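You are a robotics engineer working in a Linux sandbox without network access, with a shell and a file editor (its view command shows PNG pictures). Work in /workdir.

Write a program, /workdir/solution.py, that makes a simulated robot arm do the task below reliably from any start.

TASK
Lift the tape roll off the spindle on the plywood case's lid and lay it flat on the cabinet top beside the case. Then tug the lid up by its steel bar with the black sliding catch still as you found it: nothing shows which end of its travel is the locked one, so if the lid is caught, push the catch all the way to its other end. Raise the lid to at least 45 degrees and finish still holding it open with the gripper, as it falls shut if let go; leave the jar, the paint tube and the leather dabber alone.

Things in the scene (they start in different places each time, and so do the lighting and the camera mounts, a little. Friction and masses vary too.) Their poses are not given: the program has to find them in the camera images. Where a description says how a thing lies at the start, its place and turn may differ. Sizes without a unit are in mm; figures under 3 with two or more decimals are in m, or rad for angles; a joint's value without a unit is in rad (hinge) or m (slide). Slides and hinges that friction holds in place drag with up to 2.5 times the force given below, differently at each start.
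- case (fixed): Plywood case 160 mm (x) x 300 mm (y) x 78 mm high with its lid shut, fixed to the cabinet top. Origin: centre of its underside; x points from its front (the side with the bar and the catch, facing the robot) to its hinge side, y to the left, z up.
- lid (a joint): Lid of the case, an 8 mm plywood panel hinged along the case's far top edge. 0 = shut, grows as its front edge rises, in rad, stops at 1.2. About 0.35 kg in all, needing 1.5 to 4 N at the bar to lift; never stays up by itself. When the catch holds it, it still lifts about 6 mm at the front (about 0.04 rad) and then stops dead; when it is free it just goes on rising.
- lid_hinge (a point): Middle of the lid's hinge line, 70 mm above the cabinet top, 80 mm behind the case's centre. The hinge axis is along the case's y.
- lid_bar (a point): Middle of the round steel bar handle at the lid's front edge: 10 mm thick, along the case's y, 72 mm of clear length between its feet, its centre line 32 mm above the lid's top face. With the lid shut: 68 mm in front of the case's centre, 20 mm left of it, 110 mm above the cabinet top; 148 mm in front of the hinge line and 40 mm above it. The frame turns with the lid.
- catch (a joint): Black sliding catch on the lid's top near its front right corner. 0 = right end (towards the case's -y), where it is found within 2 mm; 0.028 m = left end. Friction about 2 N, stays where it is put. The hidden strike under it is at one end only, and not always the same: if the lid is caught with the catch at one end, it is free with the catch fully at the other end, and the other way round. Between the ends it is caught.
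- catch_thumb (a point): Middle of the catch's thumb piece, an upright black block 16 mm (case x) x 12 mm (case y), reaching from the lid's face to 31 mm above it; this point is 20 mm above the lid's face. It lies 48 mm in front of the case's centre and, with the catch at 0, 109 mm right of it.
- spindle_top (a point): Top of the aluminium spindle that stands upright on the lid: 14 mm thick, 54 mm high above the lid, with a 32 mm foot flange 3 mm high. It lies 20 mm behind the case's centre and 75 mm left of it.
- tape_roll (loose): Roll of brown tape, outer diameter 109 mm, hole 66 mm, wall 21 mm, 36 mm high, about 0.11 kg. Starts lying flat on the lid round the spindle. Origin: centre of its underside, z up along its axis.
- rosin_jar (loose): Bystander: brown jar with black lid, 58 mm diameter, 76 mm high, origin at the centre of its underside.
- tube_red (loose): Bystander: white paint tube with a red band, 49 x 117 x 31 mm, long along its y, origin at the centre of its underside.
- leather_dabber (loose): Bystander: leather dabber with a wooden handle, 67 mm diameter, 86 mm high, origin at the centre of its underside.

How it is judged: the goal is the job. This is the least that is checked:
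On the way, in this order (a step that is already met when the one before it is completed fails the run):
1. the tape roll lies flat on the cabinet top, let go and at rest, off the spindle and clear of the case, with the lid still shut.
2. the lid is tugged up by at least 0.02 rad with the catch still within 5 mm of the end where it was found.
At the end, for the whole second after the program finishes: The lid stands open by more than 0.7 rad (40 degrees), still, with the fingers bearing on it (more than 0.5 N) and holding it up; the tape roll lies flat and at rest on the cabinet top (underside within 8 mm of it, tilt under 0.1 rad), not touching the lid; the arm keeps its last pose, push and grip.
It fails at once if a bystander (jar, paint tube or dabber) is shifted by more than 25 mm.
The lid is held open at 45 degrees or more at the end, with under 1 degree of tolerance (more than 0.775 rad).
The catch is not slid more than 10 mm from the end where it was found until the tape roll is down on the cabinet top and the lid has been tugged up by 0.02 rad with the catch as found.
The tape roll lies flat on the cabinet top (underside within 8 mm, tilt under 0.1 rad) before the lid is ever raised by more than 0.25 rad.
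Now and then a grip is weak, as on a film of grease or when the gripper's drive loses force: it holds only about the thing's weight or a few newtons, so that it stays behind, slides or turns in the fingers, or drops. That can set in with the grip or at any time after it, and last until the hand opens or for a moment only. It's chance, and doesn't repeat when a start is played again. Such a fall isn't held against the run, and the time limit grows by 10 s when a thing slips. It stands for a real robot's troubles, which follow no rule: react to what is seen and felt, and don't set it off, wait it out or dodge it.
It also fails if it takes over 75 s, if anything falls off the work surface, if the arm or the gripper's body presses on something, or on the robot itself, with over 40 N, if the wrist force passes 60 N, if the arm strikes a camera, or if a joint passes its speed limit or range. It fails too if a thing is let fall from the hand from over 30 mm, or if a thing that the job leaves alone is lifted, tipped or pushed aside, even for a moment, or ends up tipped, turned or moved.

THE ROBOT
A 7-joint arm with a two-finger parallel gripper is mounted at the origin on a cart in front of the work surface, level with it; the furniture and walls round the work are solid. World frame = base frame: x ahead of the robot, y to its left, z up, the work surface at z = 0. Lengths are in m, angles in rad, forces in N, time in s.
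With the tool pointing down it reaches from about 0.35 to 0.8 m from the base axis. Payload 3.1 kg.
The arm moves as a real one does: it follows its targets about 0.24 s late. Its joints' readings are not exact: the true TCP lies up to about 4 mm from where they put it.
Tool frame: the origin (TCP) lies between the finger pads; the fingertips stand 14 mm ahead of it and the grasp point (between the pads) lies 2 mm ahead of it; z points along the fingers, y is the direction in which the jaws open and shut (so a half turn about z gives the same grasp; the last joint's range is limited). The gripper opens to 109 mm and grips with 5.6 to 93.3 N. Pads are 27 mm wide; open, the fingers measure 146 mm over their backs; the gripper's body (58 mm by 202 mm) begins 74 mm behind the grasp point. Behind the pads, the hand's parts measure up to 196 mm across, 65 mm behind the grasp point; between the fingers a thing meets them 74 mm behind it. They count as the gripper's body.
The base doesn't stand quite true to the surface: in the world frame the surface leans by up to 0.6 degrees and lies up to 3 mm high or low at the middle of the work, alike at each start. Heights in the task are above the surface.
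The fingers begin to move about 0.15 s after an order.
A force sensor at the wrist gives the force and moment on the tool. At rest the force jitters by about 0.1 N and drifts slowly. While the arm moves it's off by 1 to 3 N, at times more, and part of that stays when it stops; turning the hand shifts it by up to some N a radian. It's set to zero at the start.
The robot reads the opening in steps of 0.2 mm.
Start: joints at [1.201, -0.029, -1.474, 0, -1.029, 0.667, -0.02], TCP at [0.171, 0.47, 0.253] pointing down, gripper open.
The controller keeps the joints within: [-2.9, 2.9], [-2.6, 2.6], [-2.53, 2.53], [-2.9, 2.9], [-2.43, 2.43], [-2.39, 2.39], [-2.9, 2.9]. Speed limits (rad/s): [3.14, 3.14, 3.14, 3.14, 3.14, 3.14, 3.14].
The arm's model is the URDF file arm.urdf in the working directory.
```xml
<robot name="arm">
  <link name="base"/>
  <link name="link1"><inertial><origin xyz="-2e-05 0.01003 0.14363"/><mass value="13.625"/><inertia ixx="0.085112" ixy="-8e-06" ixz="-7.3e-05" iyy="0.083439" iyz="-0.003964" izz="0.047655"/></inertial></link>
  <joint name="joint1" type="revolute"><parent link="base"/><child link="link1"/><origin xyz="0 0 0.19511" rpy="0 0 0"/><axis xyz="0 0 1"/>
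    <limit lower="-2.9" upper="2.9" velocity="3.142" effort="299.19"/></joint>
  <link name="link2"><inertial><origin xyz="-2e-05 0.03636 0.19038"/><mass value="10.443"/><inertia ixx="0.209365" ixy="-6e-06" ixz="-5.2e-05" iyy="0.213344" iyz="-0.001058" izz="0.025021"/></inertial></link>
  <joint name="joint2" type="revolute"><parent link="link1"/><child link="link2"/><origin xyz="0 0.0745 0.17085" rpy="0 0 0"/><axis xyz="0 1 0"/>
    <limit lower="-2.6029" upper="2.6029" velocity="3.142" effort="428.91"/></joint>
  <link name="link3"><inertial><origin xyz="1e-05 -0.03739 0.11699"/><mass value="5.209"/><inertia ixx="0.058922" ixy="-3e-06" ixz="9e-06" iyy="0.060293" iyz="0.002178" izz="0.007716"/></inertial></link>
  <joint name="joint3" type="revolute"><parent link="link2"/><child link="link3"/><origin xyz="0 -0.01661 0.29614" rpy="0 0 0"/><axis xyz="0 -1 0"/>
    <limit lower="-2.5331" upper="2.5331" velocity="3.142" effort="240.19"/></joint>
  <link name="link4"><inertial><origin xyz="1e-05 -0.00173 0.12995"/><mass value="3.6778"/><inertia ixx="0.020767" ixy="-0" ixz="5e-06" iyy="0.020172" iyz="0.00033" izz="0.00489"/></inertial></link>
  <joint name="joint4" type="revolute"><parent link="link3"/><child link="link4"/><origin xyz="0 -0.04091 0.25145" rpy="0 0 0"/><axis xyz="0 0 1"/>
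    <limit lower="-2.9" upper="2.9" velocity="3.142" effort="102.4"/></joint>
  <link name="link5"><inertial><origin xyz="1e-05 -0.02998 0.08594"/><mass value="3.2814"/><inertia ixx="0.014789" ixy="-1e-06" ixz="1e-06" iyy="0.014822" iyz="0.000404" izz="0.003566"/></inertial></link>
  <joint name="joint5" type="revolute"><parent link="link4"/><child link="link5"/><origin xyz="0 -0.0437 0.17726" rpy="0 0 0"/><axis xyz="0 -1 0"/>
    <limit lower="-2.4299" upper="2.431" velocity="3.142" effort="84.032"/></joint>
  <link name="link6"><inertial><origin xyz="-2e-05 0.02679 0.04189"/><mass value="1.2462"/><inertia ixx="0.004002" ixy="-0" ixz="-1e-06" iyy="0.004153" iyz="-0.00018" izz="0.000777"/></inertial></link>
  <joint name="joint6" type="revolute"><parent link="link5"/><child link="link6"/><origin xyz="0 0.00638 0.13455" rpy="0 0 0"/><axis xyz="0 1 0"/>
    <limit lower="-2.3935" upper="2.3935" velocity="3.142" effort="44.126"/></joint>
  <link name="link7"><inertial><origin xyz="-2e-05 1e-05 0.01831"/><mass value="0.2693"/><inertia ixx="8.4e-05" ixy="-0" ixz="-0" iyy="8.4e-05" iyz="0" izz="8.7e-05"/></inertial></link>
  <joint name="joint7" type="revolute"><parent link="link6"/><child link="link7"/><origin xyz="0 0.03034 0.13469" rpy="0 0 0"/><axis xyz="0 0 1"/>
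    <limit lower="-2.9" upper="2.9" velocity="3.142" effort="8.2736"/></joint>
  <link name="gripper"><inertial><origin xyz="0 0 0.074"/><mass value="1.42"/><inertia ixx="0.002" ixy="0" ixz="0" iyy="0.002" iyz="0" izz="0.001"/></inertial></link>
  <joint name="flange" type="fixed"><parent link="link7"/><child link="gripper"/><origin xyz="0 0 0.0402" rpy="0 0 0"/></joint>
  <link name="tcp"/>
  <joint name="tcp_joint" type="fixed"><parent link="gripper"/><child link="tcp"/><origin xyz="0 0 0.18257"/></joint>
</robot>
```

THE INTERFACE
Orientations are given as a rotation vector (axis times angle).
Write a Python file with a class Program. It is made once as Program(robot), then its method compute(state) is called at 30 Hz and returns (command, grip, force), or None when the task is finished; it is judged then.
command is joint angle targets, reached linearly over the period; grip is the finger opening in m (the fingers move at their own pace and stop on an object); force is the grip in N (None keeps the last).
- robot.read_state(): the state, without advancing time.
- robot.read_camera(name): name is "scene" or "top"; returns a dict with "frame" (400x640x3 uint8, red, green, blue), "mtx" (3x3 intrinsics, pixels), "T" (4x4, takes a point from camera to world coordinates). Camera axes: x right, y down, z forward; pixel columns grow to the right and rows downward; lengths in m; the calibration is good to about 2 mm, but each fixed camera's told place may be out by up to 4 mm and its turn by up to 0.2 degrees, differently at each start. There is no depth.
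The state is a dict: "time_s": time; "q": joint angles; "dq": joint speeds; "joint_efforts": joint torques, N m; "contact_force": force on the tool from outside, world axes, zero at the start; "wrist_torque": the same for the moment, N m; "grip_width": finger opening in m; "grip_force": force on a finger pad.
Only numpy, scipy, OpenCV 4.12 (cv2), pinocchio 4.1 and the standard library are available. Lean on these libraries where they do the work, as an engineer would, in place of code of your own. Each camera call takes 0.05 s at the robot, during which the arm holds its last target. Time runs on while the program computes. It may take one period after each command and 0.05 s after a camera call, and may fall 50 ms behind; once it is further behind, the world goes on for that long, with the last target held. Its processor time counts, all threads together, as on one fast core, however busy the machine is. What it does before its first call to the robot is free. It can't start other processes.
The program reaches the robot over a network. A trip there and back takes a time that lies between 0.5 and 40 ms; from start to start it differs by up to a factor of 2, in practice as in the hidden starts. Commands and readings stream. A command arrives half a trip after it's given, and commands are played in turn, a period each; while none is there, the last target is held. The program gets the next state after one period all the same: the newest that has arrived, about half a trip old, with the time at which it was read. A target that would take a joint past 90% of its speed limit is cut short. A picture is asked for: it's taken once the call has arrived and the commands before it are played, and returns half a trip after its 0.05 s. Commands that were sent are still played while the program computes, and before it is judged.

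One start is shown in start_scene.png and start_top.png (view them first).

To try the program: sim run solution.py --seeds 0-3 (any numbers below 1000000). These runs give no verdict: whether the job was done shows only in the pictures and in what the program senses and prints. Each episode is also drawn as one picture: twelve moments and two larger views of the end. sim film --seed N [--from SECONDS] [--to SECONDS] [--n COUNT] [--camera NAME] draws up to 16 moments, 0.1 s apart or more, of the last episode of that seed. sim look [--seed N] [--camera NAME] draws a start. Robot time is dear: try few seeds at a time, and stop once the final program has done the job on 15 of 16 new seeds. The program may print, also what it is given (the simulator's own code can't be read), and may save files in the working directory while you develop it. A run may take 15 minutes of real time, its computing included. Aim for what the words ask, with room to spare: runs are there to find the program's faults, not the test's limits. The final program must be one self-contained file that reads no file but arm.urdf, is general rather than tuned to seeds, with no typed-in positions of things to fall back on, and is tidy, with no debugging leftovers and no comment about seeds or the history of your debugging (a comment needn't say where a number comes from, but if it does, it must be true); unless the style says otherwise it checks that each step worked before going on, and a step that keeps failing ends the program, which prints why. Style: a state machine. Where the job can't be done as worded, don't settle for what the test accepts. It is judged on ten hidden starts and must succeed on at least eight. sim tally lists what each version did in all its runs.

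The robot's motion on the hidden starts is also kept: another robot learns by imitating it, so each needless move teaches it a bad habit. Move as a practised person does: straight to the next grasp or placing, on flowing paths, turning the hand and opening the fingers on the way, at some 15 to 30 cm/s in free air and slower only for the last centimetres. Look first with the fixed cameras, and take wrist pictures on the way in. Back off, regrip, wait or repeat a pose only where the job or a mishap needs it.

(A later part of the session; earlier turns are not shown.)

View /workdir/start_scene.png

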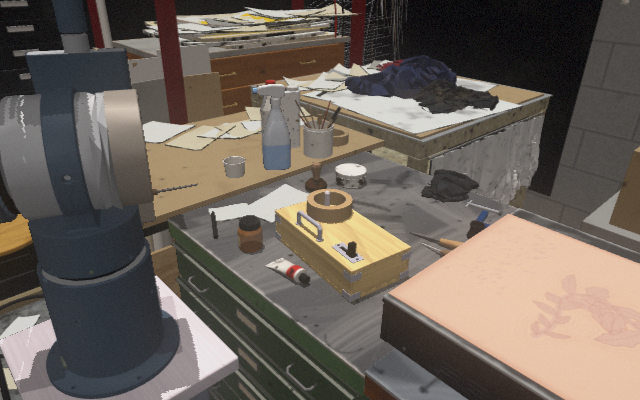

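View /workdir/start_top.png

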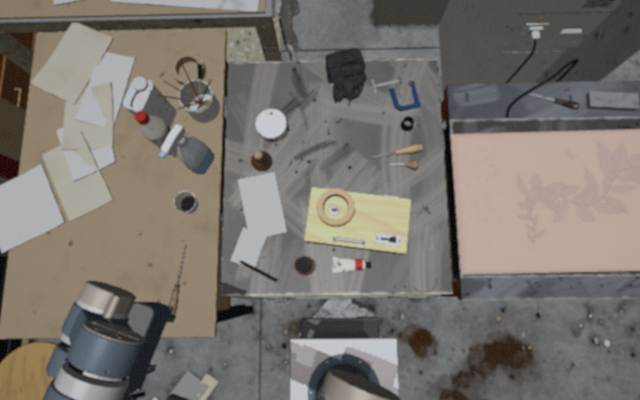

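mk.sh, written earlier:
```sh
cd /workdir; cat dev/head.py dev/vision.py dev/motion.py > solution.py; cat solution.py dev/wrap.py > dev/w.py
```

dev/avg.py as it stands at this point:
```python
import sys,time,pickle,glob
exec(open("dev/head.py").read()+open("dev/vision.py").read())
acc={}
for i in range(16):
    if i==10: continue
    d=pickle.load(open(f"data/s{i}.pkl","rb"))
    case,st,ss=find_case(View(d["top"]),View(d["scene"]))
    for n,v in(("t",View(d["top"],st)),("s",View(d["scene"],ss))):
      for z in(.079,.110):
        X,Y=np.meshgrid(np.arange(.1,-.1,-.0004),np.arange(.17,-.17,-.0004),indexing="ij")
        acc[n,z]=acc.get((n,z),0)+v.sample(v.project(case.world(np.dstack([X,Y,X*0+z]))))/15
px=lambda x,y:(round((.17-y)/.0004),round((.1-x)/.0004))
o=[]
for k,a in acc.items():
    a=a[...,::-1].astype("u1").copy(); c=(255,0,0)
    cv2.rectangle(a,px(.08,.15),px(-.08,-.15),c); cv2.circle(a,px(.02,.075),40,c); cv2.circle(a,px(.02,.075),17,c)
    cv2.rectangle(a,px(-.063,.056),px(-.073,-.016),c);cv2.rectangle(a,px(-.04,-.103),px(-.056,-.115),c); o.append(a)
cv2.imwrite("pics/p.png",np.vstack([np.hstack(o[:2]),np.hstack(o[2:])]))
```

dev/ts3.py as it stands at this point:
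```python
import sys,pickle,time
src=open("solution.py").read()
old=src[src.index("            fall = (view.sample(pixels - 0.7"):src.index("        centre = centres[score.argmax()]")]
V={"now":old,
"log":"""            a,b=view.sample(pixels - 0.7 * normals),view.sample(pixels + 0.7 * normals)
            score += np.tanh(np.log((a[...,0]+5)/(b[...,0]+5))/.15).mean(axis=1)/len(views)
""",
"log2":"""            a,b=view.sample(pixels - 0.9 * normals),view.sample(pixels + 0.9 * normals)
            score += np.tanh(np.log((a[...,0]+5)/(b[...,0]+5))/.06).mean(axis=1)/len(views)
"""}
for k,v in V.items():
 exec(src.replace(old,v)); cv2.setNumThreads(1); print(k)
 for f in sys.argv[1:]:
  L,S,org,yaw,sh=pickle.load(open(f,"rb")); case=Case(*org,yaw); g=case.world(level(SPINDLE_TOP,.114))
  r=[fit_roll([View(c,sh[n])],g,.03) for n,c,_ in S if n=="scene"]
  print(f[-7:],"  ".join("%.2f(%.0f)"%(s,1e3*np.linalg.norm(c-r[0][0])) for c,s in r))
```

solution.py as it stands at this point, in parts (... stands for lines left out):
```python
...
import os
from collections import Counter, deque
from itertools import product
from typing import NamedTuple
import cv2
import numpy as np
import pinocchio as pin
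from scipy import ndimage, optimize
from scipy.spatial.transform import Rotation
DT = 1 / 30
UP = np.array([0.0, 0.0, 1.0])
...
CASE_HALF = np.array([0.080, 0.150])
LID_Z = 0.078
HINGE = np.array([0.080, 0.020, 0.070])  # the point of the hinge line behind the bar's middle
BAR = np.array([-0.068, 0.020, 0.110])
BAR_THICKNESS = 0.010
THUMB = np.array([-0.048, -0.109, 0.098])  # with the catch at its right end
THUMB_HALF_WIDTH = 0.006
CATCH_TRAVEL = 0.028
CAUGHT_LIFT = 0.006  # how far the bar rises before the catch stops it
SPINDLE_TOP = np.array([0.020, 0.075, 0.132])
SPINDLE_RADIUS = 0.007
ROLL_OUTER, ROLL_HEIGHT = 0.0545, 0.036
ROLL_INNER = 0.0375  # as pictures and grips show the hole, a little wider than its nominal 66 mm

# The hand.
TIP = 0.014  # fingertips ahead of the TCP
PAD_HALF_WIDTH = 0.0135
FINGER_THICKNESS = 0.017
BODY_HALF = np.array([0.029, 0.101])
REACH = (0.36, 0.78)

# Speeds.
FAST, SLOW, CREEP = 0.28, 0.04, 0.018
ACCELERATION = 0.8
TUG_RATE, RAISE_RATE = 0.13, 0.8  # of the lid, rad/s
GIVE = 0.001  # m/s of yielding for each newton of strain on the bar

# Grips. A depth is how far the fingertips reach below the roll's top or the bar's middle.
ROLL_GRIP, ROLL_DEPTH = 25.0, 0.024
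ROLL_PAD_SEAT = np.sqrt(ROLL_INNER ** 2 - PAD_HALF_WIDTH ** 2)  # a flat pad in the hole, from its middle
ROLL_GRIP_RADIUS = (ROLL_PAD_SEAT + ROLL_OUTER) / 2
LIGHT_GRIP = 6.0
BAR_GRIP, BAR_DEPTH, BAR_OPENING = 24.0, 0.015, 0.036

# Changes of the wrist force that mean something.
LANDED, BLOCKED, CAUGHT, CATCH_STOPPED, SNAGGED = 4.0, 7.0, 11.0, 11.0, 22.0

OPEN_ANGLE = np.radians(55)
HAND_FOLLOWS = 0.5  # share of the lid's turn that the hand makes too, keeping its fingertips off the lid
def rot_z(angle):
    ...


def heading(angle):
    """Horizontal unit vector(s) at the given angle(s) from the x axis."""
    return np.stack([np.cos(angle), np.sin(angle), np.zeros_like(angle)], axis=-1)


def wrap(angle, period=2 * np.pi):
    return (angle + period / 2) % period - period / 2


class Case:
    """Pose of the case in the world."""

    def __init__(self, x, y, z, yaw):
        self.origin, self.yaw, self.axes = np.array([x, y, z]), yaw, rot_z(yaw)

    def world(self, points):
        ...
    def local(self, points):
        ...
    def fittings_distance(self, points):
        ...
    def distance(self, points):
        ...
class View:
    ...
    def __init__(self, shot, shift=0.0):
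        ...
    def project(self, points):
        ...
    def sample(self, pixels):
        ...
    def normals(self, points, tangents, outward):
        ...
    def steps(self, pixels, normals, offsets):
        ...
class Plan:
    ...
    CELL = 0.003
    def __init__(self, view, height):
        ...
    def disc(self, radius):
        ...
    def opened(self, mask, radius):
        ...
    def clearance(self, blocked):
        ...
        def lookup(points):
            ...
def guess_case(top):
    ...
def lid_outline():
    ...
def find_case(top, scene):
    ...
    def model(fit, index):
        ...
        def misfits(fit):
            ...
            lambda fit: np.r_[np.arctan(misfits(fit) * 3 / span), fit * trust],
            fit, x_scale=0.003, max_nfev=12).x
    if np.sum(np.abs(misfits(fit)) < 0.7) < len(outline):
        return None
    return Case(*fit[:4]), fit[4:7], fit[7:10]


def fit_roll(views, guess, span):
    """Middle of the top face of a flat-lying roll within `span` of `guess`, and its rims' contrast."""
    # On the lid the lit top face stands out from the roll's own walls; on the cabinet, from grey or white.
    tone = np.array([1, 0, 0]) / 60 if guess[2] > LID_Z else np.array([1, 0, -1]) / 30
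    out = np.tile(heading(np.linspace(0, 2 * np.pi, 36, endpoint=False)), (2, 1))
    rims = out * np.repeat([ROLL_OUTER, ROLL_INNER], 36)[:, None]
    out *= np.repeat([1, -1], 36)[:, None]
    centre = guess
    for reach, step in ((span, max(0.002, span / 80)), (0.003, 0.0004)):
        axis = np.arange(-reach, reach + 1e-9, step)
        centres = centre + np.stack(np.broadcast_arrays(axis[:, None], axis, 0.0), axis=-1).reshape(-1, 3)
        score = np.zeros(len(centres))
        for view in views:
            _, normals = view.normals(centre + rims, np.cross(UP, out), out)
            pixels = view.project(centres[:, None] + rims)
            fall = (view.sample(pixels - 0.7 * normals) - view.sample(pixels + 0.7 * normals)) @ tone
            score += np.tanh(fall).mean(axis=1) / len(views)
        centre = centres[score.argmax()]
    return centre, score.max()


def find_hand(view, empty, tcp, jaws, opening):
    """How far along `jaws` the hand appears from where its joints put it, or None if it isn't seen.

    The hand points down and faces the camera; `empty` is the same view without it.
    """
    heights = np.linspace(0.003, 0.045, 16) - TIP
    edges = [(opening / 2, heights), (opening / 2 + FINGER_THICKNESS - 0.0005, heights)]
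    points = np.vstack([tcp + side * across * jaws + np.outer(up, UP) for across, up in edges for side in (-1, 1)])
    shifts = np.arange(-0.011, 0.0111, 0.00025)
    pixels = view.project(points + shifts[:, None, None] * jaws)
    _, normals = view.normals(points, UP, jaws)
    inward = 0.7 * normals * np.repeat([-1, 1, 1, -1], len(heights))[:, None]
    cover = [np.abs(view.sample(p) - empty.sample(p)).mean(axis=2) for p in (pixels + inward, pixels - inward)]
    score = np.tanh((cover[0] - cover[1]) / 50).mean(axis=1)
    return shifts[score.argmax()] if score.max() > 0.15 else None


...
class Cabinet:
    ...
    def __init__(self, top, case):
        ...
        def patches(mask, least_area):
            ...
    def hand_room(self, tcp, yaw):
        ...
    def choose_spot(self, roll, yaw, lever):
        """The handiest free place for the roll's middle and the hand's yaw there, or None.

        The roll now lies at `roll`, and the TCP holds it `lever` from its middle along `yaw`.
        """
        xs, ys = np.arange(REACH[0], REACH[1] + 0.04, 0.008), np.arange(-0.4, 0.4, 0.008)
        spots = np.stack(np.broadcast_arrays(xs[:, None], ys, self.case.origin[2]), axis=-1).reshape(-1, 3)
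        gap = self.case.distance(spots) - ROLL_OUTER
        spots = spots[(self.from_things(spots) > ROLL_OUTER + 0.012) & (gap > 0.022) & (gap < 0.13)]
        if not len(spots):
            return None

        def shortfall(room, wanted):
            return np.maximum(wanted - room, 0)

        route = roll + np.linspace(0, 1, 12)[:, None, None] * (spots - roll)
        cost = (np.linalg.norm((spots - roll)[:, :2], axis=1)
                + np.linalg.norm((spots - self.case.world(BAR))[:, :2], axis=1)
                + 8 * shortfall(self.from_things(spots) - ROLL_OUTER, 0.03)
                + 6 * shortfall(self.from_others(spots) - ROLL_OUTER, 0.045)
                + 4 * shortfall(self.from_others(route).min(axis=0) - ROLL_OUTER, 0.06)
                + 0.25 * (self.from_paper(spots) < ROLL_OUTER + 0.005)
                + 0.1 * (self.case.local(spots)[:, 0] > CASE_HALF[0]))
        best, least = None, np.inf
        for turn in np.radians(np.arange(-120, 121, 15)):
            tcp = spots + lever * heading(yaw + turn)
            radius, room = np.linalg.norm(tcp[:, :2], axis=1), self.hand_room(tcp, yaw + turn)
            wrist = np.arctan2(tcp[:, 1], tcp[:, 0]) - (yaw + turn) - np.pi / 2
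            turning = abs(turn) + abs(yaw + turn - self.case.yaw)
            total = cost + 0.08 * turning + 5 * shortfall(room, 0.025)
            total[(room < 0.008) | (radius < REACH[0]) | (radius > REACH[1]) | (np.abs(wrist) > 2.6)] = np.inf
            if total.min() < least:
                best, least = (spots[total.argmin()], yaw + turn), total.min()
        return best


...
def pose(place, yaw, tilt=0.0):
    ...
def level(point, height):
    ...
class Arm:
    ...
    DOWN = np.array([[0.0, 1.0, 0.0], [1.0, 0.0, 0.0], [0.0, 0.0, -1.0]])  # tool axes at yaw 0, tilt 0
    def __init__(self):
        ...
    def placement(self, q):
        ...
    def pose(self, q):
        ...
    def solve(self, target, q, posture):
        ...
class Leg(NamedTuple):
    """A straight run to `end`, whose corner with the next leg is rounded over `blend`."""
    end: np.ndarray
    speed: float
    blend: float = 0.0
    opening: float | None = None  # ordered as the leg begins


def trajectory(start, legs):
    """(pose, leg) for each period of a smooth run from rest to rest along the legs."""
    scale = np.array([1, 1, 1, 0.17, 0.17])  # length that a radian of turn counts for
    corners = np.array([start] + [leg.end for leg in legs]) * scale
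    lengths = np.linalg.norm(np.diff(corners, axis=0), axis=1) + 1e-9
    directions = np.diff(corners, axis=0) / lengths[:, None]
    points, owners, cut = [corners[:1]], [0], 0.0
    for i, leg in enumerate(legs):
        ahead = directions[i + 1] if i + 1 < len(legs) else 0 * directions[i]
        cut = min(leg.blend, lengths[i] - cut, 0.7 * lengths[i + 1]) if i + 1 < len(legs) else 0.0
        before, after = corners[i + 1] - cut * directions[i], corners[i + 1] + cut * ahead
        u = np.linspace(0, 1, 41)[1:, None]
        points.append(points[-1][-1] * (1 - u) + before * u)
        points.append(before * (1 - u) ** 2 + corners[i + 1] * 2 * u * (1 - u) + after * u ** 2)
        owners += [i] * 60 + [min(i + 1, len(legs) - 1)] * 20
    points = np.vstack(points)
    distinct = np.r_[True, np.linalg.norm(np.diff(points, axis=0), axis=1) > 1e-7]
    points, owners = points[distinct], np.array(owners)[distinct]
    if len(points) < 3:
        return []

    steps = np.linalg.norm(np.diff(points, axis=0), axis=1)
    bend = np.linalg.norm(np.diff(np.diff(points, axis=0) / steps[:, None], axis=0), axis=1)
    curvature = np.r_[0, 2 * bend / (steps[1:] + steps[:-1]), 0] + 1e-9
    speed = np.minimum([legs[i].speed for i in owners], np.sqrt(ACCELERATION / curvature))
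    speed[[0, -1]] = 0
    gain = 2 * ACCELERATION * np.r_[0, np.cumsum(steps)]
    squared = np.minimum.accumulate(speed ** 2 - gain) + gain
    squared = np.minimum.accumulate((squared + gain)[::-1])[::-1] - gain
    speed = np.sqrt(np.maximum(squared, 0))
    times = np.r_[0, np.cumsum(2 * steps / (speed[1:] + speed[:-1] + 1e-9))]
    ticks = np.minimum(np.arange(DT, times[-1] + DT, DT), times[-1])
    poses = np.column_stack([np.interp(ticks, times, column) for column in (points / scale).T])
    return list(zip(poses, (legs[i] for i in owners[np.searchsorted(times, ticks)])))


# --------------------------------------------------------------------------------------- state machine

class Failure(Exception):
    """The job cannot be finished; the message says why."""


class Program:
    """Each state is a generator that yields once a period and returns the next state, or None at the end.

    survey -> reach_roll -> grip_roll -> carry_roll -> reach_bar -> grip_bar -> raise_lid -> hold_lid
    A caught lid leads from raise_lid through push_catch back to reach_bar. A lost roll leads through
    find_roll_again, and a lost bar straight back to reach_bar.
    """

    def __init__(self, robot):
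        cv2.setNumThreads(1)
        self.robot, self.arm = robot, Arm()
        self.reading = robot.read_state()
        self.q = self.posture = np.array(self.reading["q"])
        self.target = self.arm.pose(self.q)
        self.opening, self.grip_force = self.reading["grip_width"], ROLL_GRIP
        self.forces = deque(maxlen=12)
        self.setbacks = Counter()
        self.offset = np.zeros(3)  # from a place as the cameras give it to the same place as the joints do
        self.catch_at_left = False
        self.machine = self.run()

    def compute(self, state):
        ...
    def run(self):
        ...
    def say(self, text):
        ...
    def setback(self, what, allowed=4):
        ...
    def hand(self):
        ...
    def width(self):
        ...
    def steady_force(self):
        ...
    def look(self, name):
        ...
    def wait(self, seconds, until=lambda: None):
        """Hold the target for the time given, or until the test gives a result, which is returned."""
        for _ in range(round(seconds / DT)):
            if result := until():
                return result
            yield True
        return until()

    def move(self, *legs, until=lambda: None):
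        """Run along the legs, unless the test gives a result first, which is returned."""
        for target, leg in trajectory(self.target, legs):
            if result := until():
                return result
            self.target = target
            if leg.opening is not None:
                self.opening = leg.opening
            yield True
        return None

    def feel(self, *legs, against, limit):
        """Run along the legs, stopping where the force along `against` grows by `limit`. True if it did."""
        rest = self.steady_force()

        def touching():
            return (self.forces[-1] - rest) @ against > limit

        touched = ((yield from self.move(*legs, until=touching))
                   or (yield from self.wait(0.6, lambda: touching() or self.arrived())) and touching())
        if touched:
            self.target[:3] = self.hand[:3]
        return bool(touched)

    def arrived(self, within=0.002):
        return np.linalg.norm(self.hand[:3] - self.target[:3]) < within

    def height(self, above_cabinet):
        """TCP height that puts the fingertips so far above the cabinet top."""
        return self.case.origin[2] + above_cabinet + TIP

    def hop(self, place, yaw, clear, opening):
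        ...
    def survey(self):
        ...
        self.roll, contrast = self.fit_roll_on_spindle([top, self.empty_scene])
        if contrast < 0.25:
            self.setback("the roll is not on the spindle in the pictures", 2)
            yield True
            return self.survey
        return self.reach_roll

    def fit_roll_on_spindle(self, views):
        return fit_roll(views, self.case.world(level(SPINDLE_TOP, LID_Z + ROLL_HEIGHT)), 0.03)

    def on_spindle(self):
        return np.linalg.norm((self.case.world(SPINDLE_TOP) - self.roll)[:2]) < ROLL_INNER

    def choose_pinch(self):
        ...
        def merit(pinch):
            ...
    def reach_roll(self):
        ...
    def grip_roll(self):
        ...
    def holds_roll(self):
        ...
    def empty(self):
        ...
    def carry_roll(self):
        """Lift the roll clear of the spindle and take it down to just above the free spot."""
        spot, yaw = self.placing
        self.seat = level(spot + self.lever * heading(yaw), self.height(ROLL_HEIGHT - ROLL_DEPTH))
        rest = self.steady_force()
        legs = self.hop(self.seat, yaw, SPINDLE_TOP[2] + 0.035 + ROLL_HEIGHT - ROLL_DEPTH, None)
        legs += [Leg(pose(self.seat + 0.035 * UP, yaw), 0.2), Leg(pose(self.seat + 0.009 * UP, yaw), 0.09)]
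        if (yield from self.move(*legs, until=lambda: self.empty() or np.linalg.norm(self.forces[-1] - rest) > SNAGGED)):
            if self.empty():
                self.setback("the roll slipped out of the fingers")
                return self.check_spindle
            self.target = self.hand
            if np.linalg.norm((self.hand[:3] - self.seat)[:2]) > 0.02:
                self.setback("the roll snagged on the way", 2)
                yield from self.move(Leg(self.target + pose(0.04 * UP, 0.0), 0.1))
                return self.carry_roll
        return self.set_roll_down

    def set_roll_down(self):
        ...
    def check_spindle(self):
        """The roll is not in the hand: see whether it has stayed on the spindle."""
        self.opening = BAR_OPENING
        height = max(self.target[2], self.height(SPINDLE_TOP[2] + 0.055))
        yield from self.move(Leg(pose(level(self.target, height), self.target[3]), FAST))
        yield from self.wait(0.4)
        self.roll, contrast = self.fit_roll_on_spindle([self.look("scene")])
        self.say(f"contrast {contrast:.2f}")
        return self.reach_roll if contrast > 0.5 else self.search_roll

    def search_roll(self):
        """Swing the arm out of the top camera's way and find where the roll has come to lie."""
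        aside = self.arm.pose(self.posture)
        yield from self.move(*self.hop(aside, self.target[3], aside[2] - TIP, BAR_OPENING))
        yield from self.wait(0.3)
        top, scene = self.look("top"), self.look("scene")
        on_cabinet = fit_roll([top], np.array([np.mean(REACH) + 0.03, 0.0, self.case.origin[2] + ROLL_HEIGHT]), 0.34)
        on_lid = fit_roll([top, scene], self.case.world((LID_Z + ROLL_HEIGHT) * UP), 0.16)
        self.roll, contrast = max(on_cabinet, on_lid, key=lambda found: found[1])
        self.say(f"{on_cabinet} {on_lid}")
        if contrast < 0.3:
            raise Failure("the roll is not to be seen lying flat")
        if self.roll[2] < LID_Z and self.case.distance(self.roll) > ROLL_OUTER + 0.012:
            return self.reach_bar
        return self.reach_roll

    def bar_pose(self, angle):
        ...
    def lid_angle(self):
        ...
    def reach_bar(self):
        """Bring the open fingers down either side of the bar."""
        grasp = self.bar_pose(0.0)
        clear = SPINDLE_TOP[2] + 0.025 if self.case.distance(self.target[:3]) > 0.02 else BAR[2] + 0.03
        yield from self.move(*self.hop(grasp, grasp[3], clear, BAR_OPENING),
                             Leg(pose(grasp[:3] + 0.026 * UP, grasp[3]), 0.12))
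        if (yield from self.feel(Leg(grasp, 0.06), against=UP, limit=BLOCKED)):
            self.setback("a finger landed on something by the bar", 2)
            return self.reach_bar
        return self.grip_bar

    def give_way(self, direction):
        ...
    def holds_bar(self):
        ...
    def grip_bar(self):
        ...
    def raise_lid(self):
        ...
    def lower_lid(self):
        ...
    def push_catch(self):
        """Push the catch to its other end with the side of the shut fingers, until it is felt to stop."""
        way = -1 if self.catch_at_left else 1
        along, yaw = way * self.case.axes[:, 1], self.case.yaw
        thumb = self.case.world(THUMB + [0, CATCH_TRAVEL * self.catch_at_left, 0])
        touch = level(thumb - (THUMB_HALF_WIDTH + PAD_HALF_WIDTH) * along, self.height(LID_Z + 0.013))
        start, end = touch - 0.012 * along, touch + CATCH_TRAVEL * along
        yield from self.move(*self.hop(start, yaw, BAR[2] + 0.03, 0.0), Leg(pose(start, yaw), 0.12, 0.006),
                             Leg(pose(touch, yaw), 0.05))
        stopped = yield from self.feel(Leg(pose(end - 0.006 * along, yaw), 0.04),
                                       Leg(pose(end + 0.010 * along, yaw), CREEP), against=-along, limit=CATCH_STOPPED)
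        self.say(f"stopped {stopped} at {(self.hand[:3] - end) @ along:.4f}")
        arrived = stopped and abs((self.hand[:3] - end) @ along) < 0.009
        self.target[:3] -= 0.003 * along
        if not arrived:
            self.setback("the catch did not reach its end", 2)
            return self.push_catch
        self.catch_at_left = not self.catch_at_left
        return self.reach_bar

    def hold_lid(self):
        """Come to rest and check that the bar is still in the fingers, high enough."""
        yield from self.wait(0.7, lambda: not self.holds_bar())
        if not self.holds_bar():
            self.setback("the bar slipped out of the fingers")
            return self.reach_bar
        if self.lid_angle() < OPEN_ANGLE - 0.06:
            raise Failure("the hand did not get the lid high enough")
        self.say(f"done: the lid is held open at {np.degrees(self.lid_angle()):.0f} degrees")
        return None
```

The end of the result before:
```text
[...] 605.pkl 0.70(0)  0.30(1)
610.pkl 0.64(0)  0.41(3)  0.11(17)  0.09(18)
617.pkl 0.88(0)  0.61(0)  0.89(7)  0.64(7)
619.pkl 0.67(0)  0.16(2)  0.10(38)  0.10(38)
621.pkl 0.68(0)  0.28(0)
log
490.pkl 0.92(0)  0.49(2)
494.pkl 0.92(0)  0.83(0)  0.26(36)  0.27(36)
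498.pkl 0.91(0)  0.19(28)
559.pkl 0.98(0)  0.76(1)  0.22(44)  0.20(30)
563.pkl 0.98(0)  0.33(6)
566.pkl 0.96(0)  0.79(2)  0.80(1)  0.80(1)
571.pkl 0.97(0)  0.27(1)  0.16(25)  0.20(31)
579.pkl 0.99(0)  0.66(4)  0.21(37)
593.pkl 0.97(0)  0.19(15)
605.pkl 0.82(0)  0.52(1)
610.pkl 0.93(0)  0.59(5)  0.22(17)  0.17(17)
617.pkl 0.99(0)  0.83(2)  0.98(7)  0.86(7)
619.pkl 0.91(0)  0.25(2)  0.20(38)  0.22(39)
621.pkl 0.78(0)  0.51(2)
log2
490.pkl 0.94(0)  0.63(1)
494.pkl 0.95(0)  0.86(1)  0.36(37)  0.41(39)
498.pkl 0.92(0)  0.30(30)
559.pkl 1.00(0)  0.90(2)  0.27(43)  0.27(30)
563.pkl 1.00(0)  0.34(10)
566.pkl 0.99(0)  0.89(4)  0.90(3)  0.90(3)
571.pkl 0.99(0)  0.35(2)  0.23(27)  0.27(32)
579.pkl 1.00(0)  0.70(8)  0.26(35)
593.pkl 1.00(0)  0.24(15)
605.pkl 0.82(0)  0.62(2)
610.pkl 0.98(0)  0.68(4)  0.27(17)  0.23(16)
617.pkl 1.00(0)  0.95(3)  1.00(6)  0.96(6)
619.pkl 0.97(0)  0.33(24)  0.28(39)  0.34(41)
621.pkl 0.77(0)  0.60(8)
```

```bash
cd /workdir; python - <<'E'
s=open("dev/vision.py").read()
a=s.index("def fit_roll"); b=s.index("def find_hand")
s=s[:a]+'''def fit_roll(views, guess, span):
    """Middle of the top face of a flat-lying roll within `span` of `guess`, and its rims' contrast (up to 1)."""
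    on_lid = guess[2] > LID_Z
    # On the lid the roll's walls are darker than its top and the lid; on the cabinet it is the warmer colour.
    tone = np.array([1, 0, 0]) / 45 if on_lid else np.array([1, 0, -1]) / 30
    ring = heading(np.linspace(0, 2 * np.pi, 36, endpoint=False))
    centre = guess
    for reach, step in ((span, max(0.002, span / 80)), (0.003, 0.0004)):
        axis = np.arange(-reach, reach + 1e-9, step)
        centres = centre + np.stack(np.broadcast_arrays(axis[:, None], axis, 0.0), axis=-1).reshape(-1, 3)
        score = np.zeros(len(centres))
        for view in views:
            near = ring[(ring @ (view.place - centre) > 0) & on_lid]
            rims = np.vstack([ROLL_OUTER * ring, ROLL_INNER * ring, ROLL_OUTER * near - ROLL_HEIGHT * UP])
            darker = np.vstack([ring, -ring, -near])
            _, normals = view.normals(centre + rims, np.cross(UP, darker), darker)
            pixels = view.project(centres[:, None] + rims)
            fall = (view.sample(pixels - 0.7 * normals) - view.sample(pixels + 0.7 * normals)) @ tone
            score += np.tanh(fall).mean(axis=1) / len(views)
        centre = centres[score.argmax()]
    return centre, score.max()


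'''+s[b:]
s=s.replace("route = roll + np.linspace(0, 1, 12)[:, None, None] * (spots - roll)","""# Should the roll slip on the way, it must not come down on anything.
        route = roll + np.linspace(0, 1.2, 13)[:, None, None] * (spots - roll)""")
open("dev/vision.py","w").write(s)
E
sh dev/mk.sh; cat > dev/ts3.py <<'E'
import sys,pickle,time
exec(open("solution.py").read()); cv2.setNumThreads(1)
for f in sys.argv[1:]:
  L,S,org,yaw,sh=pickle.load(open(f,"rb")); case=Case(*org,yaw); g=case.world(level(SPINDLE_TOP,.114))
  r0=fit_roll([View(c,sh[n]) for n,c,_ in S[:2]],g,.03)
  r=[fit_roll([View(c,sh[n])],g,.03) for n,c,_ in S if n=="scene"]
  e=""
  if S[-2][0]=="top" and len(S)>3: e="lid-wide %.2f"%fit_roll([View(c,sh[n]) for n,c,_ in S[-2:]],case.world(.114*UP),.16)[1]
  print(f[-7:],"%.2f"%r0[1],((r0[0]-g)*1e3).round(1)[:2],"  ".join("%.2f(%.0f)"%(s,1e3*np.linalg.norm(c-r0[0])) for c,s in r),e)
E
OPENBLAS_NUM_THREADS=1 python dev/ts3.py data/log_*.pkl
```

```text
490.pkl 0.54 [-2.2  2.6] 0.81(0)  0.33(1) 
494.pkl 0.47 [-3.  -3.4] 0.67(1)  0.61(0)  0.14(27)  0.14(28) lid-wide 0.24
498.pkl 0.49 [3.4 2.6] 0.80(0)  0.14(13) 
559.pkl 0.58 [-1.  1.] 0.89(1)  0.52(1)  0.13(44)  0.12(40) lid-wide 0.12
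563.pkl 0.51 [-3.4  2.2] 0.79(0)  0.28(5) 
566.pkl 0.64 [6.6 3.8] 0.87(2)  0.57(2)  0.63(3)  0.62(3) 
571.pkl 0.51 [1.  3.8] 0.83(1)  0.19(1)  0.09(22)  0.10(26) lid-wide 0.15
579.pkl 0.56 [ 3. -1.] 0.79(2)  0.57(2)  0.13(33) lid-wide 0.17
593.pkl 0.54 [ 4.2 -0.2] 0.79(1)  0.11(39) 
605.pkl 0.53 [6.2 3.8] 0.70(2)  0.30(2) 
610.pkl 0.52 [ 3.8 -0.2] 0.72(2)  0.51(0)  0.11(18)  0.11(13) lid-wide 0.11
617.pkl 0.62 [3.4 6.2] 0.88(3)  0.67(2)  0.90(8)  0.70(8) 
619.pkl 0.49 [4.2 3.4] 0.69(2)  0.21(11)  0.13(36)  0.13(36) lid-wide 0.14
621.pkl 0.60 [5.4 3.8] 0.77(2)  0.35(2)
```

```bash
cd /workdir; python - <<'E'
import re
m=open("dev/motion.py").read()
def rep(a,b):
    global m
    assert a in m,a
    m=m.replace(a,b)
rep('''def trajectory(start, legs):
    """(pose, leg) for each period of a smooth run from rest to rest along the legs."""''','''def trajectory(start, legs, first_speed, last_speed):
    """(pose, leg) for each period of a smooth run along the legs."""''')
rep("speed[[0, -1]] = 0","speed[[0, -1]] = first_speed, last_speed")
rep('''    def move(self, *legs, until=lambda: None):
        """Run along the legs, unless the test gives a result first, which is returned."""
        for target, leg in trajectory(self.target, legs):
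''','''    def move(self, *legs, until=lambda: None, onward=0.0):
        """Run along the legs, unless the test gives a result first, which is returned.

        `onward` is the speed at the end, with which the next move carries on.
        """
        steps = trajectory(self.target, legs, self.speed, onward)
        self.speed = 0.0
        for target, leg in steps:
''')
rep('''            yield True
        return None

    def feel''','''            yield True
        self.speed = onward
        return None

    def feel''')
rep("        self.target = self.arm.pose(self.q)\n","        self.target, self.speed = self.arm.pose(self.q), 0.0\n")
rep('''        touched = ((yield from self.move(*legs, until=touching))
                   or (yield from self.wait(0.6, lambda: touching() or self.arrived())) and touching())
        if touched:
            self.target[:3] = self.hand[:3]
        return bool(touched)

    def arrived(self, within=0.002):
        return np.linalg.norm(self.hand[:3] - self.target[:3]) < within
''','''        def arrived():
            return np.linalg.norm((self.hand - self.target)[:3]) < 0.003

        yield from self.move(*legs, until=touching)
        yield from self.wait(0.6, lambda: touching() or arrived())
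        if touching():
            self.target[:3] = self.hand[:3]
        return touching()
''')
rep('''        if (yield from self.move(*legs, until=lambda: self.empty() or np.linalg.norm(self.forces[-1] - rest) > SNAGGED)):
            if self.empty():
                self.setback("the roll slipped out of the fingers")
                return self.check_spindle
''','''        snagged = yield from self.move(*legs, onward=CREEP,
                                       until=lambda: self.empty() or np.linalg.norm(self.forces[-1] - rest) > SNAGGED)
        if self.empty():
            self.speed = 0.0
            self.setback("the roll slipped out of the fingers")
            return self.check_spindle
        if snagged:
''')
rep("Leg(pose(grasp[:3] + 0.026 * UP, grasp[3]), 0.12))","Leg(pose(grasp[:3] + 0.024 * UP, grasp[3]), 0.12), onward=0.06)")
rep("Leg(pose(touch, yaw), 0.05))","Leg(pose(touch, yaw), 0.05), onward=SLOW)")
rep('''Leg(pose(end - 0.006 * along, yaw), 0.04),
                                       Leg(pose(end + 0.010 * along, yaw), CREEP), against''','''Leg(pose(end - 0.006 * along, yaw), SLOW),
                                       Leg(pose(end + 0.012 * along, yaw), CREEP),
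                                       against''')
rep("arrived = stopped and abs((self.hand[:3] - end) @ along) < 0.009","at_end = stopped and abs((self.hand[:3] - end) @ along) < 0.010")
rep("if not arrived:","if not at_end:")
m=re.sub(r' *self\.say\(f"(hand off|landed|contrast|\{on_cab|caught at|stopped).*\n',"",m)
rep("contrast > 0.5","contrast > 0.3"); rep("if contrast < 0.3:","if contrast < 0.33:")
rep('''self.wait(0.7, lambda: not self.holds_bar())
        if not self.holds_bar():''','''self.wait(0.7, self.empty)
        if self.empty():''')
rep('''    A caught lid leads from raise_lid through push_catch back to reach_bar. A lost roll leads through
    find_roll_again, and a lost bar straight back to reach_bar.''','''    A caught lid:  raise_lid -> lower_lid -> push_catch -> reach_bar
    A lost roll:   check_spindle -> (search_roll) -> reach_roll, or reach_bar if it has come to lie well
    A lost bar:    reach_bar''')
rep("survey -> reach_roll -> grip_roll -> carry_roll -> reach_bar -> grip_bar -> raise_lid -> hold_lid","survey -> reach_roll -> grip_roll -> carry_roll -> set_roll_down\n           -> reach_bar -> grip_bar -> raise_lid -> hold_lid")
open("dev/motion.py","w").write(m)
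E
sh dev/mk.sh; sed -n '/state machine/,$p' solution.py; awk 'length>120' solution.py
```

```text
# --------------------------------------------------------------------------------------- state machine

class Failure(Exception):
    """The job cannot be finished; the message says why."""


class Program:
    """Each state is a generator that yields once a period and returns the next state, or None at the end.

    survey -> reach_roll -> grip_roll -> carry_roll -> set_roll_down
           -> reach_bar -> grip_bar -> raise_lid -> hold_lid
    A caught lid:  raise_lid -> lower_lid -> push_catch -> reach_bar
    A lost roll:   check_spindle -> (search_roll) -> reach_roll, or reach_bar if it has come to lie well
    A lost bar:    reach_bar
    """

    def __init__(self, robot):
        cv2.setNumThreads(1)
        self.robot, self.arm = robot, Arm()
        self.reading = robot.read_state()
        self.q = self.posture = np.array(self.reading["q"])
        self.target, self.speed = self.arm.pose(self.q), 0.0
        self.opening, self.grip_force = self.reading["grip_width"], ROLL_GRIP
        self.forces = deque(maxlen=12)
        self.setbacks = Counter()
        self.offset = np.zeros(3)  # from a place as the cameras give it to the same place as the joints do
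        self.catch_at_left = False
        self.machine = self.run()

    def compute(self, state):
        self.reading = state
        self.forces.append(np.array(state["contact_force"]))
        if not next(self.machine, False):
            return None
        self.q = self.arm.solve(self.target + np.r_[self.offset, 0, 0], self.q, self.posture)
        return self.q, self.opening, self.grip_force

    def run(self):
        state = self.survey
        try:
            while state:
                self.say(state.__name__)
                state = yield from state()
        except Failure as reason:
            self.say(f"giving up: {reason}")

    # Sensing and moving

    def say(self, text):
        print(f"{self.reading['time_s']:5.1f} s  {text}")

    def setback(self, what, allowed=4):
        """Count a step that didn't work; one that keeps failing ends the program."""
        self.setbacks[what] += 1
        if self.setbacks[what] > allowed:
            raise Failure(f"{what}, {self.setbacks[what]} times")
        self.say(what)

    @property
    def hand(self):
        """The measured pose of the hand."""
        return self.arm.pose(self.reading["q"]) - np.r_[self.offset, 0, 0]

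    @property
    def width(self):
        return self.reading["grip_width"]

    def steady_force(self):
        return np.mean(self.forces, axis=0)

    def look(self, name):
        return View(self.robot.read_camera(name), self.camera_shift[name])

    def wait(self, seconds, until=lambda: None):
        """Hold the target for the time given, or until the test gives a result, which is returned."""
        for _ in range(round(seconds / DT)):
            if result := until():
                return result
            yield True
        return until()

    def move(self, *legs, until=lambda: None, onward=0.0):
        """Run along the legs, unless the test gives a result first, which is returned.

        `onward` is the speed at the end, with which the next move carries on.
        """
        steps = trajectory(self.target, legs, self.speed, onward)
        self.speed = 0.0
        for target, leg in steps:
            if result := until():
                return result
            self.target = target
            if leg.opening is not None:
                self.opening = leg.opening
            yield True
        self.speed = onward
        return None

    def feel(self, *legs, against, limit):
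        """Run along the legs, stopping where the force along `against` grows by `limit`. True if it did."""
        rest = self.steady_force()

        def touching():
            return (self.forces[-1] - rest) @ against > limit

        def arrived():
            return np.linalg.norm((self.hand - self.target)[:3]) < 0.003

        yield from self.move(*legs, until=touching)
        yield from self.wait(0.6, lambda: touching() or arrived())
        if touching():
            self.target[:3] = self.hand[:3]
        return touching()

    def height(self, above_cabinet):
        """TCP height that puts the fingertips so far above the cabinet top."""
        return self.case.origin[2] + above_cabinet + TIP

    def hop(self, place, yaw, clear, opening):
        """Legs that rise until the fingertips are `clear` above the cabinet, and cross to above `place`."""
        here, z = self.target, self.height(clear)
        rise = [Leg(pose(level(here, z), *here[3:]), FAST, 0.018)] if here[2] < z - 0.005 else []
        return rise + [Leg(pose(level(place, z), yaw), FAST, 0.022, opening)]

    # States

    def survey(self):
        """Find the case, the roll and the free parts of the cabinet top."""
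        shots = {name: self.robot.read_camera(name) for name in ("top", "scene")}
        found = find_case(View(shots["top"]), View(shots["scene"]))
        if found is None:
            self.setback("the case is not in the pictures", 2)
            yield True
            return self.survey
        self.case, *shifts = found
        self.camera_shift = dict(zip(shots, shifts))
        top, self.empty_scene = (View(shots[name], self.camera_shift[name]) for name in shots)
        self.cabinet = Cabinet(top, self.case)
        self.roll, contrast = self.fit_roll_on_spindle([top, self.empty_scene])
        if contrast < 0.25:
            self.setback("the roll is not on the spindle in the pictures", 2)
            yield True
            return self.survey
        return self.reach_roll

    def fit_roll_on_spindle(self, views):
        return fit_roll(views, self.case.world(level(SPINDLE_TOP, LID_Z + ROLL_HEIGHT)), 0.03)

    def on_spindle(self):
        return np.linalg.norm((self.case.world(SPINDLE_TOP) - self.roll)[:2]) < ROLL_INNER

    def choose_pinch(self):
        """Yaw of the jaws, the side (+1 or -1 along them) of the roll to pinch, and the play in the hole.

        Beside the spindle the play is small, so the jaws are set square to the scene camera's line of
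        sight, where a picture shows how far the hand is off.
        """
        if self.on_spindle():
            sight = self.roll - self.empty_scene.place
            yaw = np.arctan2(sight[1], sight[0]) - np.pi / 2
            spindle = (self.case.world(SPINDLE_TOP) - self.roll) @ heading(yaw)
            return yaw, -1 if spindle > 0 else 1, ROLL_PAD_SEAT + abs(spindle) - SPINDLE_RADIUS - FINGER_THICKNESS

        def merit(pinch):
            yaw, side = pinch
            finger = self.roll + side * (ROLL_OUTER + 0.015) * heading(yaw)
            if self.roll[2] > LID_Z:
                room = self.case.fittings_distance(finger)
            else:
                tcp = self.roll + side * ROLL_GRIP_RADIUS * heading(yaw)
                room = min(self.cabinet.from_things(finger[None])[0], self.cabinet.hand_room(tcp[None], yaw)[0] + 0.03)
            return min(room, 0.05) - 0.005 * abs(yaw - self.case.yaw)

        return *max(product(np.radians(np.arange(-120, 46, 15)), (-1, 1)), key=merit), 0.02

    def reach_roll(self):
        """Bring one finger over the roll's hole and the other outside its wall."""
        yaw, side, play = self.choose_pinch()
        jaws = heading(yaw)
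        inner_pad, outer_pad = ROLL_PAD_SEAT - min(0.55 * play, 0.009), ROLL_OUTER + 0.007
        self.outward, self.lever = side * jaws, side * ROLL_GRIP_RADIUS
        self.grasp = self.roll + (inner_pad + outer_pad) / 2 * self.outward + (TIP - ROLL_DEPTH) * UP
        self.placing = self.cabinet.choose_spot(self.roll, yaw, self.lever)
        if self.placing is None:
            raise Failure("no free place for the roll beside the case")

        above = level(self.grasp, self.roll[2] + TIP + 0.030)
        yield from self.move(*self.hop(above, yaw, SPINDLE_TOP[2] + 0.055, outer_pad - inner_pad),
                             Leg(pose(above, yaw), 0.08 if self.on_spindle() else 0.15))
        if self.on_spindle():
            view = self.look("scene")
            self.reading = self.robot.read_state()
            error = find_hand(view, self.empty_scene, self.hand[:3], jaws, self.width)
            if error is not None:
                self.offset -= error * jaws
                self.target[:3] += error * jaws
        return self.grip_roll

    def grip_roll(self):
        """Lower the fingers either side of the wall and pinch it."""
        yaw = self.target[3]
        mouth, entered = (level(self.grasp, self.roll[2] + TIP + rise) for rise in (0.026, -0.004))
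        if (yield from self.feel(Leg(pose(mouth, yaw), SLOW, 0.002), Leg(pose(entered, yaw), SLOW, 0.002),
                                 Leg(pose(self.grasp, yaw), 0.07), against=UP, limit=BLOCKED)):
            self.setback("a finger landed on the spindle or the roll", 3)
            hit_spindle = self.hand[2] - TIP > self.roll[2] + 0.009
            self.grasp += (0.004 if hit_spindle else -0.004) * self.outward
            yield from self.move(Leg(pose(level(self.target, mouth[2]), yaw), 0.1))
            return self.grip_roll
        self.opening, self.grip_force = 0.0, ROLL_GRIP
        yield from self.wait(1.0, lambda: self.reading["grip_force"] > 0.7 * ROLL_GRIP or self.empty())
        if not self.holds_roll():
            self.setback("the fingers missed the roll's wall")
            return self.check_spindle
        return self.carry_roll

    def holds_roll(self):
        return 0.014 < self.width < 0.026

    def empty(self):
        return self.width < 0.006

    def carry_roll(self):
        """Lift the roll clear of the spindle and take it down to just above the free spot."""
        spot, yaw = self.placing
        self.seat = level(spot + self.lever * heading(yaw), self.height(ROLL_HEIGHT - ROLL_DEPTH))
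        rest = self.steady_force()
        legs = self.hop(self.seat, yaw, SPINDLE_TOP[2] + 0.035 + ROLL_HEIGHT - ROLL_DEPTH, None)
        legs += [Leg(pose(self.seat + 0.035 * UP, yaw), 0.2), Leg(pose(self.seat + 0.009 * UP, yaw), 0.09)]
        snagged = yield from self.move(*legs, onward=CREEP,
                                       until=lambda: self.empty() or np.linalg.norm(self.forces[-1] - rest) > SNAGGED)
        if self.empty():
            self.speed = 0.0
            self.setback("the roll slipped out of the fingers")
            return self.check_spindle
        if snagged:
            self.target = self.hand
            if np.linalg.norm((self.hand[:3] - self.seat)[:2]) > 0.02:
                self.setback("the roll snagged on the way", 2)
                yield from self.move(Leg(self.target + pose(0.04 * UP, 0.0), 0.1))
                return self.carry_roll
        return self.set_roll_down

    def set_roll_down(self):
        """Lower the roll until the cabinet is felt to bear it, and let go."""
        down = Leg(pose(self.seat - 0.012 * UP, self.placing[1]), CREEP)
        landed = yield from self.feel(down, against=UP, limit=LANDED)
        flat = landed and abs(self.hand[2] - self.seat[2]) < 0.009 and self.holds_roll()
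        if landed and self.hand[2] > self.seat[2] + 0.009:
            # It has sagged in the fingers: a light grip lets it turn level against the cabinet.
            self.grip_force = LIGHT_GRIP
            yield from self.feel(Leg(pose(self.seat, self.placing[1]), SLOW), against=UP, limit=CAUGHT)
        self.opening = BAR_OPENING
        yield from self.wait(0.6, lambda: self.width > 0.025)
        if not flat:
            self.setback("the roll did not land as expected")
            return self.search_roll
        return self.reach_bar

    def check_spindle(self):
        """The roll is not in the hand: see whether it has stayed on the spindle."""
        self.opening = BAR_OPENING
        height = max(self.target[2], self.height(SPINDLE_TOP[2] + 0.055))
        yield from self.move(Leg(pose(level(self.target, height), self.target[3]), FAST))
        yield from self.wait(0.4)
        self.roll, contrast = self.fit_roll_on_spindle([self.look("scene")])
        return self.reach_roll if contrast > 0.3 else self.search_roll

    def search_roll(self):
        """Swing the arm out of the top camera's way and find where the roll has come to lie."""
        aside = self.arm.pose(self.posture)
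        yield from self.move(*self.hop(aside, self.target[3], aside[2] - TIP, BAR_OPENING))
        yield from self.wait(0.3)
        top, scene = self.look("top"), self.look("scene")
        on_cabinet = fit_roll([top], np.array([np.mean(REACH) + 0.03, 0.0, self.case.origin[2] + ROLL_HEIGHT]), 0.34)
        on_lid = fit_roll([top, scene], self.case.world((LID_Z + ROLL_HEIGHT) * UP), 0.16)
        self.roll, contrast = max(on_cabinet, on_lid, key=lambda found: found[1])
        if contrast < 0.33:
            raise Failure("the roll is not to be seen lying flat")
        if self.roll[2] < LID_Z and self.case.distance(self.roll) > ROLL_OUTER + 0.012:
            return self.reach_bar
        return self.reach_roll

    def bar_pose(self, angle):
        """Pose of the hand holding the bar with the lid open by `angle`."""
        turn = Rotation.from_euler("y", [angle, HAND_FOLLOWS * angle])
        place = HINGE + turn[0].apply(BAR - HINGE) + turn[1].apply((TIP - BAR_DEPTH) * UP)
        return pose(self.case.world(place), self.case.yaw, HAND_FOLLOWS * angle)

    def lid_angle(self):
        """The lid's angle, going by the hand on its bar."""
        now, shut = self.case.local(self.hand[:3]) - HINGE, self.case.local(self.bar_pose(0.0)[:3]) - HINGE
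        return np.arctan2(now[2], -now[0]) - np.arctan2(shut[2], -shut[0])

    def reach_bar(self):
        """Bring the open fingers down either side of the bar."""
        grasp = self.bar_pose(0.0)
        clear = SPINDLE_TOP[2] + 0.025 if self.case.distance(self.target[:3]) > 0.02 else BAR[2] + 0.03
        yield from self.move(*self.hop(grasp, grasp[3], clear, BAR_OPENING),
                             Leg(pose(grasp[:3] + 0.024 * UP, grasp[3]), 0.12), onward=0.06)
        if (yield from self.feel(Leg(grasp, 0.06), against=UP, limit=BLOCKED)):
            self.setback("a finger landed on something by the bar", 2)
            return self.reach_bar
        return self.grip_bar

    def give_way(self, direction):
        """One period's step along `direction` that eases the hand's strain on the bar that way."""
        strain = (self.forces[-1] - self.rest) @ direction
        strain -= np.clip(strain, -2.0, 2.0)
        return np.clip(GIVE * strain, -0.015, 0.015) * DT * direction

    def holds_bar(self):
        return abs(self.width - BAR_THICKNESS) < 0.003

    def grip_bar(self):
        """Pinch the bar, letting it centre the hand."""
        self.rest = self.steady_force()
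        self.opening, self.grip_force = 0.0, BAR_GRIP
        across = self.case.axes[:, 0]
        for _ in range(45):
            yield True
            self.offset += self.give_way(across)
            if self.empty() or self.holds_bar() and self.reading["grip_force"] > 0.6 * BAR_GRIP:
                break
        if not self.holds_bar():
            self.setback("the fingers missed the bar")
            return self.reach_bar
        self.offset += (self.hand - self.target)[:3] @ across * across
        return self.raise_lid

    def raise_lid(self):
        """Tug the lid up gently and, if it comes, carry on round the hinge."""
        angle, rate, drift = 0.0, 0.0, np.zeros(3)
        while angle < OPEN_ANGLE:
            spoke = self.case.axes @ Rotation.from_euler("y", angle).apply(BAR - HINGE)
            spoke /= np.linalg.norm(spoke)
            pull = (self.rest - self.forces[-1]) @ np.cross(self.case.axes[:, 1], spoke)
            if self.empty():
                self.setback("the bar slipped out of the fingers")
                return self.reach_bar
            if self.lid_angle() < 0.2 and pull > CAUGHT:
                return self.lower_lid
            if pull > SNAGGED:
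                raise Failure("the lid is jammed part of the way up")
            limit = TUG_RATE if self.lid_angle() < 0.06 else RAISE_RATE
            rate = min(rate + 2.5 * DT, limit, np.sqrt(3.0 * (OPEN_ANGLE - angle)))
            angle = min(angle + rate * DT, OPEN_ANGLE)
            drift += self.give_way(spoke)
            self.target = self.bar_pose(angle) + pose(drift, 0.0)
            yield True
        return self.hold_lid

    def lower_lid(self):
        """The lid is caught: put it down and let go."""
        self.setback("the lid is caught", 3)
        self.target = self.hand
        yield from self.move(Leg(self.target - pose(CAUGHT_LIFT * UP, 0.0), 0.06))
        self.opening = BAR_OPENING - 0.008
        yield from self.wait(0.6, lambda: self.width > BAR_THICKNESS + 0.003)
        return self.push_catch

    def push_catch(self):
        """Push the catch to its other end with the side of the shut fingers, until it is felt to stop."""
        way = -1 if self.catch_at_left else 1
        along, yaw = way * self.case.axes[:, 1], self.case.yaw
        thumb = self.case.world(THUMB + [0, CATCH_TRAVEL * self.catch_at_left, 0])
        touch = level(thumb - (THUMB_HALF_WIDTH + PAD_HALF_WIDTH) * along, self.height(LID_Z + 0.013))
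        start, end = touch - 0.012 * along, touch + CATCH_TRAVEL * along
        yield from self.move(*self.hop(start, yaw, BAR[2] + 0.03, 0.0), Leg(pose(start, yaw), 0.12, 0.006),
                             Leg(pose(touch, yaw), 0.05), onward=SLOW)
        stopped = yield from self.feel(Leg(pose(end - 0.006 * along, yaw), SLOW),
                                       Leg(pose(end + 0.012 * along, yaw), CREEP),
                                       against=-along, limit=CATCH_STOPPED)
        at_end = stopped and abs((self.hand[:3] - end) @ along) < 0.010
        self.target[:3] -= 0.003 * along
        if not at_end:
            self.setback("the catch did not reach its end", 2)
            return self.push_catch
        self.catch_at_left = not self.catch_at_left
        return self.reach_bar

    def hold_lid(self):
        """Come to rest and check that the bar is still in the fingers, high enough."""
        yield from self.wait(0.7, self.empty)
        if self.empty():
            self.setback("the bar slipped out of the fingers")
            return self.reach_bar
        if self.lid_angle() < OPEN_ANGLE - 0.06:
            raise Failure("the hand did not get the lid high enough")
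        self.say(f"done: the lid is held open at {np.degrees(self.lid_angle()):.0f} degrees")
        return None
```

```bash
cd /workdir; python - <<'E'
import re
m=open("dev/motion.py").read()
def rep(a,b):
    global m
    assert a in m,a
    m=m.replace(a,b)
def cut(name):
    global m
    a=m.index("    def %s("%name); b=m.index("\n    def ",a)+1
    t=m[a:b]; m=m[:a]+m[b:]; return t
rep('''            self.speed = 0.0
            self.setback("the roll slipped''','''            self.target[2], self.speed = max(self.target[2], self.hand[2]), 0.0
            self.setback("the roll slipped''')
rep('lambda: self.reading["grip_force"] > 0.7 * ROLL_GRIP or self.empty())','lambda: self.empty() or self.holds_roll())')
rep('return 0.014 < self.width < 0.026','return 0.014 < self.width < 0.024 and self.reading["grip_force"] > PAD_TOUCH')
rep('return abs(self.width - BAR_THICKNESS) < 0.003','return abs(self.width - BAR_THICKNESS) < 0.0015 and self.reading["grip_force"] > PAD_TOUCH')
rep('self.empty() or self.holds_bar() and self.reading["grip_force"] > 0.6 * BAR_GRIP:','self.empty() or self.holds_bar():')
rep('''        snagged = yield from self.move(*legs, onward=CREEP,
                                       until=lambda: self.empty() or np.linalg.norm(self.forces[-1] - rest) > SNAGGED)
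''','''        snagged = yield from self.move(
            *legs, onward=CREEP, until=lambda: self.empty() or np.linalg.norm(self.forces[-1] - rest) > SNAGGED)
''')
grips="".join(cut(n) for n in("empty","holds_roll","holds_bar"))
roll="".join(cut(n) for n in("fit_roll_on_spindle","on_spindle","choose_pinch"))
lid="".join(cut(n) for n in("bar_pose","lid_angle","give_way"))
rep("    def steady_force(",grips+"    def steady_force(")
rep("    # States\n","    # The roll and the lid\n\n"+roll+lid+"    # States\n")
m=m.replace("self.empty()","self.hand_empty()").replace("self.empty)","self.hand_empty)").replace("def empty(","def hand_empty(")
rep("        self.catch_at_left = False\n","""        self.catch_at_left = False
        self.case = self.cabinet = self.camera_shift = self.empty_scene = None  # from the survey
        self.roll = None  # middle of the roll's top face
        self.grasp = self.outward = self.lever = None  # how the roll's wall is pinched
        self.placing = self.seat = None  # where the roll goes, and the TCP's place there
        self.rest = None  # the wrist force before the bar is gripped
""")
rep('''the jaws, the side (+1 or -1 along them) of the roll to pinch, and the play in the hole.''','''the jaws, the side (+1 or -1 along them) of the roll to pinch, and the finger's play.''')
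open("dev/motion.py","w").write(m)
s=open("dev/vision.py").read()
s=s.replace('''def wrap(angle, period=2 * np.pi):
    return (angle + period / 2) % period - period / 2


''','')
s=s.replace('''            wrist = np.arctan2(tcp[:, 1], tcp[:, 0]) - (yaw + turn) - np.pi / 2
''','''            wrist = np.arctan2(tcp[:, 1], tcp[:, 0]) - (yaw + turn) - np.pi / 2  # the last joint, roughly
''').replace("            wrist =","            wrist =")
open("dev/vision.py","w").write(s)
h=open("dev/head.py").read()
h=h.replace("LIGHT_GRIP = 6.0\n","LIGHT_GRIP, PAD_TOUCH = 6.0, 3.0\n").replace("REACH = (0.36, 0.78)","REACH = (0.36, 0.78)  # of the TCP from the base axis, pointing down")
open("dev/head.py","w").write(h)
E
sh dev/mk.sh; grep -n "wrap(" solution.py; awk 'length>120' solution.py
cat > dev/drop2.py <<'E'

_B2=Program
class Program(_B2):
    t0=None
    def compute(s,st):
        o=super().compute(st)
        if o is None: return o
        if s.t0 is None and s.last=="raise_lid" and s.lid_angle()>.55: s.t0=st["time_s"]
        if s.t0 and st["time_s"]-s.t0<.4: return o[0],.04,o[2]
        return o
E
cat dev/w.py dev/drop2.py > dev/wd.py; sim run dev/wd.py --seeds 15
```

```text
seed 15: ran (23.72 s, 0.16 s of it while the program computed)
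  peaks (forces smoothed over 0.04 s; joint_speed as a share of its limit): {'wrist_N': 29.94, 'joint_speed': 0.34}
  printed:
      0.0 s  survey
      0.0 s  reach_roll
      4.7 s  grip_roll
      6.5 s  carry_roll
      8.9 s  set_roll_down
      9.9 s  reach_bar
     12.8 s  grip_bar
     13.2 s  raise_lid
     13.8 s  lower_lid
     13.8 s  the lid is caught
     14.3 s  push_catch
     17.2 s  reach_bar
     19.1 s  grip_bar
     19.5 s  raise_lid
     21.7 s  hold_lid
     22.4 s  done: the lid is held open at 52 degrees
    /workdir/data/log_569.pkl
seed 15 drawn, picture: /workdir/pics/film_34_15.png
1 run
```

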